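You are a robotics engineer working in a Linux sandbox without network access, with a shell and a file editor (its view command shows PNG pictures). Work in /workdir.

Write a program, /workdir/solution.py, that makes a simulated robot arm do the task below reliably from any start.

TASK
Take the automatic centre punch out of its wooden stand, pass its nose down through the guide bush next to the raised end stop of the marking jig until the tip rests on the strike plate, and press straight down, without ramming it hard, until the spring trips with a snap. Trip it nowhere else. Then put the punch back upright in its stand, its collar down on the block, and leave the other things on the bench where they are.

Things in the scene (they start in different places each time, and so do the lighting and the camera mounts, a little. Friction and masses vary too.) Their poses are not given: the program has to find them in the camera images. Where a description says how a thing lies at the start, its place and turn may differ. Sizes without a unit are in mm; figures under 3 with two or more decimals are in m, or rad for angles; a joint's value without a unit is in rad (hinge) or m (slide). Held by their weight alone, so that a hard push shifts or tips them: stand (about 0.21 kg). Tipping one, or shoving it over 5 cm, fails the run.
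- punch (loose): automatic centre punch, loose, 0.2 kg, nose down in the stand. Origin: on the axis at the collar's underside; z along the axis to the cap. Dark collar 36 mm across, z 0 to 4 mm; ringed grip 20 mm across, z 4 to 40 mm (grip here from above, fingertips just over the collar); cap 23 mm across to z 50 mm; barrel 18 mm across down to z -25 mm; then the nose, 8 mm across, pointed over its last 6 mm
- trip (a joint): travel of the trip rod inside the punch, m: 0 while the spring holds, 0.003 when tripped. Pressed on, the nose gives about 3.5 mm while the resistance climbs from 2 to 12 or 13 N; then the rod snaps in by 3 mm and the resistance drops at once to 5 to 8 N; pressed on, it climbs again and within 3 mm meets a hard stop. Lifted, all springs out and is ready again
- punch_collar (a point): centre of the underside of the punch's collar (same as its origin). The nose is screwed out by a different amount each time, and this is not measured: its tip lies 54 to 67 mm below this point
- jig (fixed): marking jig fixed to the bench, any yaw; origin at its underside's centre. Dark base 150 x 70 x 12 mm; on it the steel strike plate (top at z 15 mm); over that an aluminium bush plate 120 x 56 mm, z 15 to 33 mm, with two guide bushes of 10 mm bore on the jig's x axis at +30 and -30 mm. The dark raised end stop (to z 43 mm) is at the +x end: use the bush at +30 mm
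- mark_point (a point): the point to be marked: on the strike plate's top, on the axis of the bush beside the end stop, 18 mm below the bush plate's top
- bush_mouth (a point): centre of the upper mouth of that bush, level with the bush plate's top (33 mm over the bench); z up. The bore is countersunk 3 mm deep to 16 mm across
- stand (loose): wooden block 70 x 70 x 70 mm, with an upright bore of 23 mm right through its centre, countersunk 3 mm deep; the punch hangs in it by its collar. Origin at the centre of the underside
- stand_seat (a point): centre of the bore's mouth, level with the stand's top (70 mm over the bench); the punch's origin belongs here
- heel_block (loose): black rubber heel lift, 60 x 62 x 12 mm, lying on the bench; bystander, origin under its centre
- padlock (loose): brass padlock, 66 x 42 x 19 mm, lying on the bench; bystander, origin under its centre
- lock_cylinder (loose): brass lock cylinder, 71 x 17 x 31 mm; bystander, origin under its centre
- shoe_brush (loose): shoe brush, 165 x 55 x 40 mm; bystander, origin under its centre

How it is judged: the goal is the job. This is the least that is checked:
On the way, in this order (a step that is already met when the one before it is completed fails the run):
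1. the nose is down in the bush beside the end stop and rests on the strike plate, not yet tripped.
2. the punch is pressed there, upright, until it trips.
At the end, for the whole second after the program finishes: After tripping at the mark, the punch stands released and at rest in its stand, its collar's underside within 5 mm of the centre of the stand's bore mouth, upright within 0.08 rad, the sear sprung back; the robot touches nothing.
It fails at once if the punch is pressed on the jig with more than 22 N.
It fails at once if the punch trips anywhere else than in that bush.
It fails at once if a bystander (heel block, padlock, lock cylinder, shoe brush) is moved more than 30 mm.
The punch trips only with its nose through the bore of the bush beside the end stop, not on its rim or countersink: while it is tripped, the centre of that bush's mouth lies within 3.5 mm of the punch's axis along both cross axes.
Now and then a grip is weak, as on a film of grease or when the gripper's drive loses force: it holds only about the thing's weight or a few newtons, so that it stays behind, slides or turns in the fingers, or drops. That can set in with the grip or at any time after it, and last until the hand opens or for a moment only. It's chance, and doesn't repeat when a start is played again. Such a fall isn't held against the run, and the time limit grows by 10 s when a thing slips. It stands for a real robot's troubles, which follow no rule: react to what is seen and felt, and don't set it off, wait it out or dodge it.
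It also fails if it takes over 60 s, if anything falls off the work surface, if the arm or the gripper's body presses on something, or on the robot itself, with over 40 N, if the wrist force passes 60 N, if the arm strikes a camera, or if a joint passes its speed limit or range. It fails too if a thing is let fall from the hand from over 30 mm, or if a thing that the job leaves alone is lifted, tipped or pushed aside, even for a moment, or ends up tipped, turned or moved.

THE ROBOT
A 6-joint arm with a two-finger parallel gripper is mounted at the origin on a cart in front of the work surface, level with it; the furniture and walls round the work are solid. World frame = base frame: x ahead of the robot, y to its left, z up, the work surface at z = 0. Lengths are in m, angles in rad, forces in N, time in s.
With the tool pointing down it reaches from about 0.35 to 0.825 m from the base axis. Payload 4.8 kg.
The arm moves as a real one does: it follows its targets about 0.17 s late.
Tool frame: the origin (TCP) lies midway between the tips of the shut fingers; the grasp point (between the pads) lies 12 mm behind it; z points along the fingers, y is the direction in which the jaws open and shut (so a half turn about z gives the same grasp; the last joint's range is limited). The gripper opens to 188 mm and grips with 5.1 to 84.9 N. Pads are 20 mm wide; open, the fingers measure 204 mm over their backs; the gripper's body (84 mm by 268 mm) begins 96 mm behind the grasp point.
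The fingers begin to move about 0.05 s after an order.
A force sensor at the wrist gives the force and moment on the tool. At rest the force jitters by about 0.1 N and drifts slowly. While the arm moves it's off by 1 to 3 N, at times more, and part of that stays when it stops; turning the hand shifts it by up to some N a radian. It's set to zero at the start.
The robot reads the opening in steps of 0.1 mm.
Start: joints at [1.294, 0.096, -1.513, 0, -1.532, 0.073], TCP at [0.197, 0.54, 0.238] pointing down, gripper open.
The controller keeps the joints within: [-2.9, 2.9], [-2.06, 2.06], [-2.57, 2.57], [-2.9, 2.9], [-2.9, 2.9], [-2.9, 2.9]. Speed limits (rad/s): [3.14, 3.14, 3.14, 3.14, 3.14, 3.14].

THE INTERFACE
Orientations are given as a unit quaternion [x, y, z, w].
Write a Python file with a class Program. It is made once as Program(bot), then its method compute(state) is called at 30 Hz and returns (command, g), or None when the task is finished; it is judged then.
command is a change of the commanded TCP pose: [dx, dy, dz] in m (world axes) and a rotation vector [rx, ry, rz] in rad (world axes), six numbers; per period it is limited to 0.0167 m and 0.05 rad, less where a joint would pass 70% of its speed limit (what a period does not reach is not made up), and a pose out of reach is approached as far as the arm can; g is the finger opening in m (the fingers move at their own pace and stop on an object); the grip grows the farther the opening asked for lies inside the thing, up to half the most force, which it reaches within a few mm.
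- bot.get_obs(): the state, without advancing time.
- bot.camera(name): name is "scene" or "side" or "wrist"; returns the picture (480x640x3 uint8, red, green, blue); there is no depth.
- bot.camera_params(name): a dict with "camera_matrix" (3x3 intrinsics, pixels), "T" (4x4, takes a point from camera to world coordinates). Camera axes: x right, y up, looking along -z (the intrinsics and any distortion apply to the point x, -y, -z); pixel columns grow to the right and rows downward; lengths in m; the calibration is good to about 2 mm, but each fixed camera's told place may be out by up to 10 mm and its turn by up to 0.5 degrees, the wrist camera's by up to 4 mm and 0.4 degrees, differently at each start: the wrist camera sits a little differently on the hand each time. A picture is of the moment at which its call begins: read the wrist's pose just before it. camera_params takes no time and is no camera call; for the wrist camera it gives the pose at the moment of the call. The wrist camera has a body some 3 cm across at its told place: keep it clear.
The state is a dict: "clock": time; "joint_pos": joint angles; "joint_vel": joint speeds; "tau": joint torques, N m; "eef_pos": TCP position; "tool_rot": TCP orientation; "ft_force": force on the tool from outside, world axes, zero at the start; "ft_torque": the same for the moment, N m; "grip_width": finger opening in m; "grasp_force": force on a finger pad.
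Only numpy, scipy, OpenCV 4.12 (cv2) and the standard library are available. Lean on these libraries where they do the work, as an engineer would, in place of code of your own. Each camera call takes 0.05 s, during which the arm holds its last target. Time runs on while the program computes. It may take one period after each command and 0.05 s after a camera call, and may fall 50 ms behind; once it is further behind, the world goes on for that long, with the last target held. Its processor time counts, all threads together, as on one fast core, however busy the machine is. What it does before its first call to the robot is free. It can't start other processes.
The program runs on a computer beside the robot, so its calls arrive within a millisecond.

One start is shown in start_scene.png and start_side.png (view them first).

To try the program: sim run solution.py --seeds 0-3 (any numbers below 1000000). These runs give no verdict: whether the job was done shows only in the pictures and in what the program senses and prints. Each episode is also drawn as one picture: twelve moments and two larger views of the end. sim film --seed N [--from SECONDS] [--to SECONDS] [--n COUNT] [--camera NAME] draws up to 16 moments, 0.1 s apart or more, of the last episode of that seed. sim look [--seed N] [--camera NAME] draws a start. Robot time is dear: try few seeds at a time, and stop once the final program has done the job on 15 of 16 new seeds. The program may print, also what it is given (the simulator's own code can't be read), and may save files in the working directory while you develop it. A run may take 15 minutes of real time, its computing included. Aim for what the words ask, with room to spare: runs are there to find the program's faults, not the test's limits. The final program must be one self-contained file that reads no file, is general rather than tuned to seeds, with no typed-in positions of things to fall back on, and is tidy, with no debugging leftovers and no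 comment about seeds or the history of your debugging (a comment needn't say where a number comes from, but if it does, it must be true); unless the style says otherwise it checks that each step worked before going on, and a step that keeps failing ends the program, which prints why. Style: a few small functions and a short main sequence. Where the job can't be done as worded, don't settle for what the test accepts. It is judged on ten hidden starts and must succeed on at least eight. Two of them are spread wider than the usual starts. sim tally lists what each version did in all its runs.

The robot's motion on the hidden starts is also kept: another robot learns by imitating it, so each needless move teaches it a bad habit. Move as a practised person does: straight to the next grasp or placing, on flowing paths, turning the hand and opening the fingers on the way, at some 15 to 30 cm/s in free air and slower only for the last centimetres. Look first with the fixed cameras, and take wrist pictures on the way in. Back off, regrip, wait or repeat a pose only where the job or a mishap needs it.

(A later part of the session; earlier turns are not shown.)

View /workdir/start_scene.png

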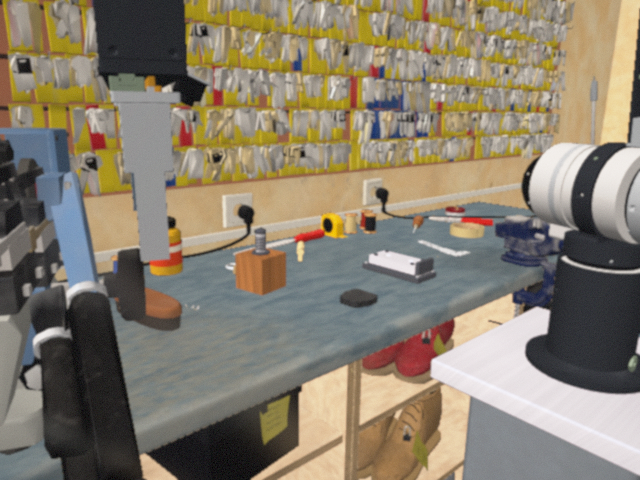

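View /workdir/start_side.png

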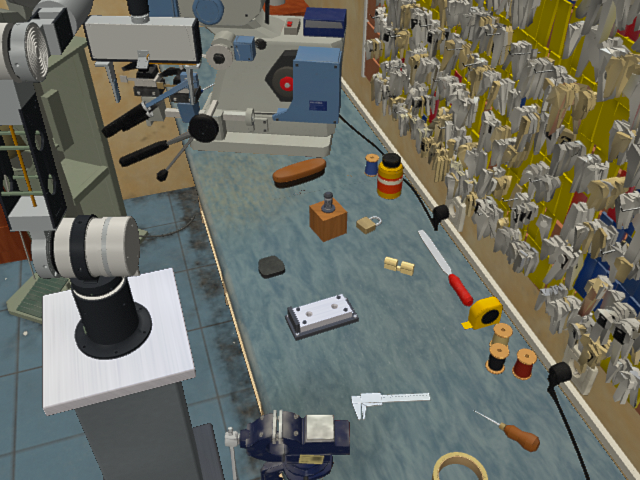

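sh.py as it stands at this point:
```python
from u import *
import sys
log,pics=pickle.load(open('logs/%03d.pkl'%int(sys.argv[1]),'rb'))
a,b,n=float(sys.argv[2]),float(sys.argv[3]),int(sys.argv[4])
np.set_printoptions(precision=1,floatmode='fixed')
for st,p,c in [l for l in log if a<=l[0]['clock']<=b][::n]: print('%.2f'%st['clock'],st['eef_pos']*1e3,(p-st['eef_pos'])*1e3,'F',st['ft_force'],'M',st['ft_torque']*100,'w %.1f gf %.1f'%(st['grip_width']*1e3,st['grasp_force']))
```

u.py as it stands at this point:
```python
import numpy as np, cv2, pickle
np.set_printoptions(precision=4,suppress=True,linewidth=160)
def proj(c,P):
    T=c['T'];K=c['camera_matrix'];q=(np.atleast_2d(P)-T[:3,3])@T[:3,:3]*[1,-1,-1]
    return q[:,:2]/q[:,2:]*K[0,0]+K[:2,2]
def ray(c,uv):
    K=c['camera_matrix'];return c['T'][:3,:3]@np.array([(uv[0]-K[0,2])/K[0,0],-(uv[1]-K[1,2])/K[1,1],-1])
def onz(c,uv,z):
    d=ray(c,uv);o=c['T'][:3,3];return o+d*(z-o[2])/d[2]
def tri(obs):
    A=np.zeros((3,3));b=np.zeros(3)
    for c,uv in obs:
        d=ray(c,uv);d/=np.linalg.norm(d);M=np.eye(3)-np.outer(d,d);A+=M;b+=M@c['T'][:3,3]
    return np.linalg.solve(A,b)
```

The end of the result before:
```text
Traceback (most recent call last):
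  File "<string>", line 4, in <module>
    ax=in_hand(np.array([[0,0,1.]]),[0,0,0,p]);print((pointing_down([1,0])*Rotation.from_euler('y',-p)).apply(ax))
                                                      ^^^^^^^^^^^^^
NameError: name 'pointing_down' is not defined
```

```bash
cd /workdir; cat > mk.sh <<'E'
cat p1.py p1b.py p2.py p3.py dev.py $1 > d.py
E
sh mk.sh; sim run d.py --seeds 2-4
```

```text
seed 2: ran (14.47 s, 0.31 s of it while the program computed)
  peaks (forces smoothed over 0.04 s; joint_speed as a share of its limit): {'wrist_N': 10.85, 'joint_speed': 0.21}
  printed:
      1.81 0 True [ 0.04  0.14 -0.54  0.87  0.89  0.4 ] [533.59 123.22 959.15]
      2.12 0 True [ 0.14  0.19 -0.19  0.87  0.84 -0.08] [532.89 123.05 958.81]
      2.44 0 True [-0.74  1.06  1.    2.7   5.1   0.28] [533.44 125.93 957.7 ]
      2.76 0 True [-2.25  1.91  0.5   1.85  2.17  1.49] [533.79 126.87 958.86]
      3.74 grip [-1.44 -0.93  4.63  0.  ] 0.8596453428268432 0.020176 42.48532709360006
      4.56 hold [-1.02 -0.93  4.63  8.8 ] 0.80 gf 42
      4.56 1 False [-2.25  1.91  0.5   1.85  2.17  1.49] [ 598.   -66.  4485.5]
      4.88 hold [-1.24 -0.93  4.47  5.6 ] 0.71 gf 42
      4.88 1 True [-2.25  1.91  0.5   1.85  2.17  1.49] [ 589.29  -80.93 4490.77]
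      5.21 hold [-1.36 -0.93  4.47  2.4 ] 0.85 gf 42
      5.21 1 True [-2.25  1.91  0.5   1.85  2.17  1.49] [ 589.04  -80.74 4490.1 ]
      5.53 hold [-1.64 -0.93  5.27  2.4 ] 0.86 gf 42
      5.53 1 True [-2.25  1.91  0.5   1.85  2.17  1.49] [ 588.89  -80.42 4490.33]
      5.84 hold [-1.64 -0.93  5.27  2.4 ] 0.83 gf 42
      5.84 1 True [-2.25  1.91  0.5   1.85  2.17  1.49] [ 588.81  -79.7  4492.26]
      6.16 hold [-1.75 -0.93  5.27  2.4 ] 0.84 gf 42
      6.16 1 True [-2.25  1.91  0.5   1.85  2.17  1.49] [ 588.39  -79.33 4491.93]
      8.01 hold [-2.28 -0.93  5.27 -9.6 ] 0.84 gf 42
      8.01 contact [ 581.84 -109.38   68.49] [-0.01  0.16  5.35]
      9.03 snap 12.731685335482199 8.081339480333652
      10.19 hold [-0.74 -0.93  5.19 24.8 ] 0.87 gf 43
      10.19 0 True [-2.25  1.91  0.5   1.85  2.17  1.49] [530.01 128.06 967.32]
      10.51 hold [-0.74 -0.93  5.19 24.8 ] 0.86 gf 43
      10.51 0 True [-2.25  1.91  0.5   1.85  2.17  1.49] [530.39 128.85 967.2 ]
      10.82 hold [-1.83 -0.93  5.83  3.2 ] 0.70 gf 42
      10.82 0 False [-2.25  1.91  0.5   1.85  2.17  1.49] [530.39 128.85 967.2 ]
      11.14 hold [-1.55 -0.93  5.35  6.4 ] 0.80 gf 42
      11.14 0 False [-2.25  1.91  0.5   1.85  2.17  1.49] [530.39 128.85 967.2 ]
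      11.96 seated [ 0.14 -0.73 -0.74]
    done 0.35111287236213684
    weak []
    log 4 end 13.1
seed 3: ran (15.03 s, 0.37 s of it while the program computed)
  peaks (forces smoothed over 0.04 s; joint_speed as a share of its limit): {'wrist_N': 10.47, 'joint_speed': 0.2}
  printed:
      1.98 0 True [ 0.58 -0.18  0.34 -0.05 -0.31 -0.03] [513.12  91.4  221.97]
      2.30 0 True [ 0.91 -0.5  -0.11 -0.25 -0.23 -0.18] [511.6   90.86 210.06]
      2.62 0 True [-1.96 -0.15 -1.43  0.11  2.25 -4.36] [509.62  94.59 206.4 ]
      2.93 0 True [-0.36 -0.08 -1.78  0.92  1.39 -8.04] [510.08  92.64 202.35]
      3.92 grip [-0.36  0.    4.71  0.  ] 0.8861866235733032 0.020176 42.49235182913253
      5.17 hold [-0.36  0.    4.71  0.  ] 0.87 gf 42
      5.17 1 True [-0.36 -0.08 -1.78  0.92  1.39 -8.04] [ 588.21 -250.62  476.35]
      5.48 hold [-0.25  0.    4.71  3.2 ] 0.88 gf 42
      5.48 1 True [-0.36 -0.08 -1.78  0.92  1.39 -8.04] [ 588.95 -251.36  506.12]
      5.80 hold [-0.25  0.    4.71  3.2 ] 0.88 gf 42
      5.80 1 True [-0.36 -0.08 -1.78  0.92  1.39 -8.04] [ 588.98 -251.1   505.71]
      6.12 hold [-0.25  0.    4.71  3.2 ] 0.87 gf 42
      6.12 1 True [-0.36 -0.08 -1.78  0.92  1.39 -8.04] [ 588.89 -250.85  506.11]
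      6.43 hold [-0.42  0.    4.71  1.6 ] 0.86 gf 42
      6.43 1 True [-0.36 -0.08 -1.78  0.92  1.39 -8.04] [ 588.8  -250.78  504.56]
      8.42 hold [-0.53  0.    4.71 -1.6 ] 0.87 gf 42
      8.42 contact [ 615.27 -235.72   68.27] [ 0.05 -0.03  5.  ]
      9.43 snap 12.594139962135348 7.908134544561443
      11.03 hold [ 1.01  0.    4.63 29.6 ] 0.88 gf 43
      11.03 0 True [-0.36 -0.08 -1.78  0.92  1.39 -8.04] [507.68  93.71 202.35]
      11.35 hold [ 1.01  0.    4.63 29.6 ] 0.88 gf 43
      11.35 0 True [-0.36 -0.08 -1.78  0.92  1.39 -8.04] [507.8   92.98 202.83]
      11.67 hold [ 1.01  0.    4.63 29.6 ] 0.70 gf 43
      11.67 0 False [-0.36 -0.08 -1.78  0.92  1.39 -8.04] [507.8   92.98 202.83]
      12.55 seated [0.52 0.28 0.43]
    done 0.8018348217010498
    weak []
    log 3 end 13.7
seed 4: ran (8.57 s, 0.47 s of it while the program computed)
  peaks (forces smoothed over 0.04 s; joint_speed as a share of its limit): {'wrist_N': 6.5, 'joint_speed': 0.18}
  printed:
      2.11 0 True [-0.02 -0.09  0.64 -0.15 -0.95 -0.99] [ 678.58  177.54 1090.35]
      2.41 0 True [-0.51 -0.82  1.86 -0.27 -1.1  -1.66] [ 678.03  176.26 1091.71]
      2.73 0 True [ 0.14 -1.04  2.12 -0.32 -1.35 -1.76] [ 677.73  174.48 1091.7 ]
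      3.04 0 True [-2.29 -2.25  2.7  -1.27  2.58 -7.33] [ 674.74  176.84 1085.02]
      4.12 grip [ 0.1  -2.05  4.96  0.  ] 0.782338547706604 0.020176 42.48384344391525
      6.04 hold [ 0.26 -2.05  4.8   3.2 ] 0.76 gf 42
      6.04 1 True [-2.29 -2.25  2.7  -1.27  2.58 -7.33] [ 541.71 -189.33  257.58]
      7.16 hold [-0.13 -2.05  4.8  -4.8 ] 0.70 gf 42
      7.16 contact [ 570.05 -182.76   96.88] [ 0.5  -0.61  1.47]
    Stopped: rim
    weak []
    log 2 end 7.2
seed 2 drawn, picture: /workdir/pics/film_8_2.png
seed 3 drawn, picture: /workdir/pics/film_8_3.png
seed 4 drawn, picture: /workdir/pics/film_8_4.png
3 run
```

```bash
cd /workdir; python3 sh.py 2 2.9 8 2; python3 sh.py 3 9.3 10.3 1; python3 -c "
from u import *
o=[]
for k,ts in ((2,(3.04,4.12,6.04)),(2,(7.16,)),(4,(10.82,13.1))):
  log,pics=pickle.load(open('logs/%03d.pkl'%k,'rb'))
  for t in ts: o.append(min(pics,key=lambda p:abs(p[1]['clock']-t))[3][:,:,::-1])
cv2.imwrite('m.png',np.vstack([np.hstack(o[:3]),np.hstack(o[3:])]))"
```

View /workdir/m.png

```text
2.91 [626.0 212.1 194.4] [ 36.7 -25.9 -10.4] F [0.4 0.4 1.7] M [-7.6 -2.5 -1.0] w 56.0 gf 0.0
2.98 [636.5 204.3 192.6] [ 35.4 -25.3 -21.2] F [-0.2  2.6  0.3] M [ 3.0  1.7 -0.9] w 56.0 gf 0.0
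3.04 [649.9 197.3 188.1] [ 25.4 -20.8 -31.6] F [0.3 0.6 0.1] M [3.9 1.0 0.1] w 56.0 gf 0.0
3.16 [668.2 180.0 172.1] [  7.2  -3.7 -30.1] F [ 1.2  0.4 -0.1] M [ 2.2 -7.7 -1.5] w 56.0 gf 0.0
3.23 [674.5 171.1 164.1] [  0.6   5.5 -35.2] F [ 2.5 -3.4 -0.4] M [-42.8 -12.8   0.9] w 56.0 gf 0.0
3.29 [678.4 173.9 155.4] [ -3.6   2.8 -38.2] F [ 3.9 -2.4  2.4] M [-33.3 -27.5  -1.7] w 56.0 gf 0.0
3.36 [678.8 175.4 142.8] [ -4.0   1.4 -35.9] F [0.4 2.6 0.7] M [22.6  6.0  0.4] w 56.0 gf 0.0
3.42 [678.6 175.4 130.1] [ -3.9   1.4 -32.1] F [ 2.9 -1.4 -0.5] M [-13.3  -6.3   1.6] w 56.0 gf 0.0
3.49 [678.1 175.4 118.2] [ -3.3   1.5 -27.6] F [ 0.1  1.9 -0.6] M [10.2 -0.3 -1.0] w 56.0 gf 0.0
3.56 [677.2 175.1 107.4] [ -2.5   1.8 -22.8] F [0.8 0.3 0.0] M [-2.3 -2.2  0.0] w 56.0 gf 0.0
3.62 [676.5 174.9  98.2] [ -1.7   2.0 -18.2] F [ 0.2  1.0 -0.5] M [-2.2 -3.6 -0.5] w 56.0 gf 0.0
3.69 [675.8 175.0  90.6] [ -1.1   1.9 -13.6] F [-0.2  0.4 -0.6] M [ 1.7  0.2 -1.4] w 56.0 gf 0.0
3.76 [675.4 174.9  84.5] [-0.6  2.0 -8.5] F [ 0.1  0.9 -0.2] M [ 1.2 -0.8 -2.3] w 56.0 gf 0.0
3.83 [675.1 174.9  79.9] [-0.3  2.0 -3.9] F [ 0.1  0.3 -0.2] M [ 2.9 -2.5 -0.6] w 56.0 gf 0.0
3.89 [674.9 174.9  77.0] [-0.1  2.0 -1.0] F [-0.0  0.5 -0.9] M [ 0.7 -1.7 -0.4] w 56.0 gf 0.0
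3.96 [674.8 175.2  75.7] [-0.1  1.6  0.3] F [ 0.1  0.3 -0.5] M [-0.1 -0.2 -1.4] w 50.8 gf 0.0
4.03 [674.7 175.7  75.2] [0.0 1.1 0.8] F [ 0.2  0.5 -0.3] M [ 1.7 -2.6 -0.3] w 37.3 gf 0.0
4.09 [674.7 175.8  75.0] [0.0 1.1 1.0] F [ 1.2 -2.8 -0.2] M [-46.1 -12.5  -1.5] w 22.0 gf 0.7
4.21 [674.6 176.3  74.9] [0.1 0.6 1.7] F [ 0.3 -0.1  1.4] M [-10.2  -2.0  -1.3] w 20.1 gf 42.4
4.28 [674.6 176.3  75.0] [0.1 0.5 3.2] F [0.3 0.2 1.6] M [-3.4  0.9  0.5] w 20.1 gf 42.5
4.34 [674.7 176.3  75.0] [0.1 0.5 5.8] F [ 0.4 -0.1  1.6] M [-8.3 -0.5 -0.5] w 20.1 gf 42.5
4.41 [674.7 176.3  75.0] [0.1 0.5 9.8] F [ 0.4 -0.6  1.8] M [-12.4  -0.8   0.3] w 20.1 gf 42.5
4.47 [673.8 176.6  75.0] [ 0.9  0.1 15.6] F [1.1 0.5 0.8] M [ -0.5 -20.2  -0.5] w 20.1 gf 42.4
4.54 [671.8 176.6  75.1] [ 2.9  0.1 23.6] F [ 1.0  1.0 -3.4] M [  2.5 -16.5  -0.1] w 20.1 gf 42.4
4.61 [670.4 176.5  77.9] [ 4.4  0.2 32.0] F [ 0.1  0.3 -4.4] M [-6.2 -2.1 -0.4] w 20.1 gf 42.4
4.67 [671.4 177.0  86.0] [ 3.3 -0.5 38.6] F [ 1.1  0.7 -3.3] M [ 0.2 -2.4 -1.0] w 20.1 gf 42.4
4.74 [673.3 177.7  97.3] [ 1.4 -1.2 45.6] F [ 1.2  0.2 -2.5] M [ 2.1 -3.7 -0.4] w 20.1 gf 42.4
4.81 [674.5 178.1 110.8] [-0.5 -4.0 52.0] F [ 0.7 -0.6 -1.8] M [-0.7 -2.1  0.2] w 20.1 gf 42.4
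4.88 [675.3 178.4 126.7] [ -4.2 -14.1  52.9] F [ 1.5  2.2 -1.3] M [ 2.7 -4.5 -1.4] w 20.1 gf 42.4
4.94 [675.2 178.3 144.5] [ -9.1 -31.2  43.8] F [-0.1  1.1 -2.7] M [ 5.5 -6.6 -1.2] w 20.1 gf 42.4
5.01 [673.2 177.0 162.1] [-12.7 -49.0  27.8] F [ 0.7  1.2 -1.1] M [  4.4 -11.9  -0.1] w 20.1 gf 42.4
5.08 [669.7 170.0 176.5] [-15.0 -61.3  13.5] F [-1.4  6.2 -1.9] M [34.6 14.2  0.5] w 20.1 gf 42.5
5.14 [668.2 152.4 187.3] [-19.2 -63.1   2.7] F [1.7 2.4 0.6] M [  3.8 -12.9  -0.4] w 20.1 gf 42.4
5.21 [663.6 134.3 191.8] [-20.2 -64.2  -1.8] F [ 1.1  0.7 -2.2] M [ 4.0 -1.3  0.6] w 20.1 gf 42.4
5.28 [658.0 115.7 193.1] [-20.2 -64.8  -3.1] F [ 0.6  0.7 -1.5] M [0.7 0.5 0.1] w 20.1 gf 42.4
5.34 [652.1  96.5 193.8] [-20.0 -65.0  -3.8] F [-1.0  0.5 -2.1] M [ 5.7 -2.2  1.0] w 20.1 gf 42.4
5.41 [645.8  76.8 193.9] [-19.5 -64.6  -4.0] F [-0.3  0.4 -2.9] M [-1.3  3.0  0.3] w 20.1 gf 42.4
5.47 [640.0  57.3 193.7] [-19.3 -64.3  -3.8] F [ 0.3 -0.1 -3.3] M [ 1.2 -1.4 -0.5] w 20.1 gf 42.4
5.54 [634.5  37.7 193.5] [-19.5 -64.1  -3.5] F [ 0.2  0.4 -3.9] M [ 0.6 -0.4 -0.6] w 20.1 gf 42.4
5.61 [629.0  18.2 193.1] [-19.6 -63.8  -3.1] F [ 1.4  0.8 -1.8] M [ 1.3 -2.0 -2.5] w 20.1 gf 42.4
5.67 [623.4  -1.3 192.8] [-19.8 -63.6  -2.8] F [ 1.1  0.1 -0.8] M [ 1.0 -1.1 -0.6] w 20.1 gf 42.4
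5.74 [617.8 -20.9 192.4] [-19.9 -63.3  -2.5] F [ 2.2 -0.3 -0.7] M [-0.3 -2.8  0.9] w 20.1 gf 42.4
5.81 [612.3 -40.4 192.2] [-20.0 -63.2  -2.2] F [ 0.9  0.6 -0.4] M [ 1.1 -1.8 -0.5] w 20.1 gf 42.4
5.88 [606.7 -59.9 191.9] [-20.1 -62.9  -1.9] F [-0.4 -0.4 -2.4] M [ 0.7 -1.4 -1.8] w 20.1 gf 42.4
5.94 [601.1 -79.4 191.6] [-19.9 -61.6  -1.7] F [ 0.4 -0.1 -2.9] M [ 0.2 -1.5 -0.5] w 20.1 gf 42.4
6.01 [595.6 -98.8 191.4] [-19.3 -59.0  -2.1] F [ 0.3 -1.0 -2.1] M [-2.1 -1.7 -1.4] w 20.1 gf 42.5
6.12 [ 586.1 -131.7  190.9] [-12.5 -37.3  -6.5] F [-0.4 -0.1 -2.9] M [-1.4  0.6 -0.9] w 20.1 gf 42.4
6.19 [ 581.0 -149.6  190.4] [ -9.8 -28.5 -15.6] F [-1.6 -3.1 -1.3] M [-43.4   9.5  -3.2] w 20.1 gf 42.5
6.26 [ 578.3 -158.0  187.9] [ -8.2 -24.5 -25.3] F [ 1.1  6.9 -0.4] M [ 91.6 -18.0  -2.2] w 20.1 gf 42.5
6.33 [ 576.0 -166.3  181.8] [ -6.2 -17.3 -31.1] F [-0.8  0.2 -2.0] M [-9.0  1.1  0.3] w 20.1 gf 42.5
6.39 [ 573.8 -174.7  173.9] [ -4.1  -9.0 -33.8] F [ 0.9 -0.5  0.1] M [-4.7 -0.9 -0.4] w 20.1 gf 42.4
6.46 [ 571.5 -181.4  162.1] [ -1.6  -2.2 -31.2] F [-1.2 -4.0 -2.8] M [-46.7  11.6  -0.8] w 20.1 gf 42.5
6.53 [ 570.3 -182.5  149.9] [ -0.5  -1.0 -26.7] F [ 1.0  0.9 -2.4] M [ 1.4  0.2 -0.6] w 20.1 gf 42.5
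6.59 [ 569.6 -183.8  138.9] [  0.3   0.3 -22.1] F [-0.4  0.6 -2.9] M [ 0.4 -1.2 -0.5] w 20.1 gf 42.5
6.66 [ 569.1 -184.6  129.3] [  0.8   1.0 -17.4] F [-0.1 -0.4 -2.2] M [-4.7  0.3  0.5] w 20.1 gf 42.5
6.72 [ 569.0 -184.6  121.2] [  0.8   1.0 -12.8] F [-0.2  1.5 -2.6] M [ 0.6 -3.2 -1.1] w 20.1 gf 42.5
6.79 [ 569.0 -184.6  114.7] [ 0.8  1.0 -7.7] F [ 0.0  1.0 -3.4] M [ 0.8 -1.4 -1.5] w 20.1 gf 42.5
6.86 [ 569.0 -184.6  109.8] [ 0.8  1.1 -4.3] F [ 0.2  0.8 -2.7] M [-1.9 -0.4 -0.2] w 20.1 gf 42.5
6.92 [ 569.2 -184.6  106.6] [ 0.7  1.1 -2.7] F [ 0.9  1.1 -1.9] M [ 1.4 -2.0 -1.3] w 20.1 gf 42.5
6.99 [ 569.4 -184.7  104.4] [0.4 1.2 0.0] F [ 1.2  0.4 -2.0] M [-1.3 -2.9 -0.2] w 20.1 gf 42.5
7.06 [ 569.5 -184.8  102.7] [0.4 1.2 1.8] F [ 0.3  0.3 -2.0] M [-0.8 -2.0 -1.7] w 20.1 gf 42.5
7.12 [ 569.5 -184.7  101.8] [0.4 1.2 2.6] F [ 0.5  0.5 -2.2] M [ 1.2 -1.8 -0.2] w 20.1 gf 42.5
9.30 [ 616.5 -236.8   70.3] [-1.1  0.4 -2.6] F [-0.0  0.8  9.9] M [31.8 -6.8 -0.7] w 20.1 gf 42.5
9.33 [ 616.6 -236.8   70.1] [-1.1  0.4 -2.7] F [-0.1  0.7  9.9] M [31.6 -5.6 -1.1] w 20.1 gf 42.5
9.37 [ 616.6 -236.8   70.0] [-1.2  0.4 -2.8] F [-0.2  0.9 10.2] M [31.1 -5.2 -1.1] w 20.1 gf 42.5
9.40 [ 616.6 -236.8   69.9] [-1.2  0.4 -2.8] F [-0.0  0.7  9.2] M [30.0 -6.0 -0.2] w 20.1 gf 42.5
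9.43 [ 616.5 -236.7   69.2] [-1.1  0.3 -1.7] F [-0.3  0.7  5.5] M [ 25.9 -10.2  -0.4] w 20.1 gf 42.4
9.47 [ 616.4 -236.7   68.3] [-0.9  0.2 -0.1] F [0.0 0.5 6.2] M [ 26.2 -12.4  -0.5] w 20.1 gf 42.4
9.50 [ 616.4 -236.7   68.1] [-1.0  0.3  1.0] F [0.3 0.3 7.5] M [ 26.3 -10.3  -1.0] w 20.1 gf 42.4
9.53 [ 616.5 -236.7   68.3] [-1.1  0.3  2.0] F [0.2 0.7 8.0] M [29.0 -5.9 -0.0] w 20.1 gf 42.5
9.57 [ 616.5 -236.7   68.2] [-1.0  0.2  3.6] F [0.2 0.5 7.9] M [28.1 -7.8 -0.5] w 20.1 gf 42.4
9.60 [ 616.4 -236.7   68.1] [-0.9  0.3  5.6] F [0.0 0.6 7.5] M [28.2 -9.2 -1.1] w 20.1 gf 42.4
9.63 [ 616.5 -236.7   68.2] [-1.0  0.3  7.8] F [0.0 0.8 7.7] M [28.9 -8.6 -0.1] w 20.1 gf 42.4
9.67 [ 616.5 -236.7   68.2] [-1.0  0.3 10.5] F [0.4 0.6 7.7] M [ 28.5 -10.7   1.0] w 20.1 gf 42.4
9.70 [ 616.4 -236.7   68.1] [-0.8  0.2 13.9] F [0.0 0.6 7.5] M [ 27.6 -13.8   0.1] w 20.1 gf 42.4
9.73 [ 616.2 -236.6   68.2] [-0.6  0.2 17.7] F [ 1.7 -0.0  7.5] M [ 22.4 -29.2  -0.3] w 20.1 gf 42.4
9.77 [ 615.2 -236.3   68.4] [ 0.5 -0.2 22.1] F [0.5 1.0 7.2] M [ 28.7 -16.9  -0.7] w 20.1 gf 42.4
9.80 [ 614.2 -235.9   68.7] [ 1.5 -0.6 27.0] F [0.5 0.9 5.0] M [ 28.6 -21.6   0.3] w 20.1 gf 42.6
9.83 [ 613.4 -235.7   69.8] [ 2.4 -0.8 32.1] F [0.7 0.3 1.7] M [ 13.4 -26.6  -1.6] w 20.1 gf 42.7
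9.87 [ 612.8 -235.6   71.8] [ 3.0 -0.9 37.2] F [ 1.3 -0.1  0.4] M [ -5.2 -43.2   0.9] w 20.1 gf 42.9
9.90 [ 612.6 -235.7   75.0] [ 3.3 -0.9 41.9] F [ 2.1 -0.6 -2.3] M [ -4.5 -51.5  -0.9] w 20.1 gf 42.9
9.93 [ 612.3 -235.6   79.0] [ 3.7 -0.9 46.8] F [ 0.8 -0.9 -4.1] M [ -4.0 -48.8  -0.2] w 20.1 gf 43.1
9.97 [ 612.1 -235.7   84.1] [ 3.9 -0.8 51.5] F [ 1.2 -1.1 -6.1] M [  2.9 -43.5  -0.6] w 20.1 gf 43.2
10.00 [ 612.1 -236.0   90.5] [ 4.0 -0.5 55.1] F [-0.3 -0.5 -5.1] M [-3.8 -0.5  0.4] w 20.1 gf 42.9
10.03 [ 612.1 -236.3   98.0] [ 3.9  0.4 57.7] F [-1.0  1.2 -4.6] M [ 3.7  1.7 -0.0] w 20.1 gf 43.0
10.07 [ 612.5 -236.7  106.0] [ 2.8  3.1 59.3] F [-0.1  0.8 -3.7] M [-3.2  3.6  0.5] w 20.1 gf 43.0
10.10 [ 613.2 -237.0  114.5] [ 0.7  7.9 59.7] F [ 0.1 -0.1 -3.5] M [-8.1  0.4 -0.3] w 20.1 gf 43.0
10.13 [ 614.1 -237.2  123.3] [-2.2 14.8 58.0] F [ 0.1 -0.2 -3.5] M [ -4.1 -10.3  -0.2] w 20.1 gf 43.0
10.17 [ 614.5 -237.3  132.6] [-5.2 23.2 53.6] F [ 0.5  0.3 -3.5] M [ -3.1 -12.5  -0.7] w 20.1 gf 43.0
10.20 [ 614.2 -237.2  141.9] [-7.9 32.4 46.9] F [ 0.4 -0.6 -2.0] M [-10.9  -9.0  -0.3] w 20.1 gf 43.0
10.23 [ 613.3 -236.9  151.1] [-10.1  41.5  38.5] F [ 1.6 -2.5 -1.8] M [ -8.8 -15.5  -1.6] w 20.1 gf 43.0
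10.27 [ 611.5 -236.1  159.5] [-11.4  50.4  30.2] F [ 2.4 -2.3 -0.9] M [ -5.0 -17.1  -1.6] w 20.1 gf 43.0
10.30 [ 608.9 -234.8  167.2] [-11.9  58.6  22.5] F [-2.4 -6.0 -2.1] M [-50.0  18.1   0.2] w 20.1 gf 42.9
```

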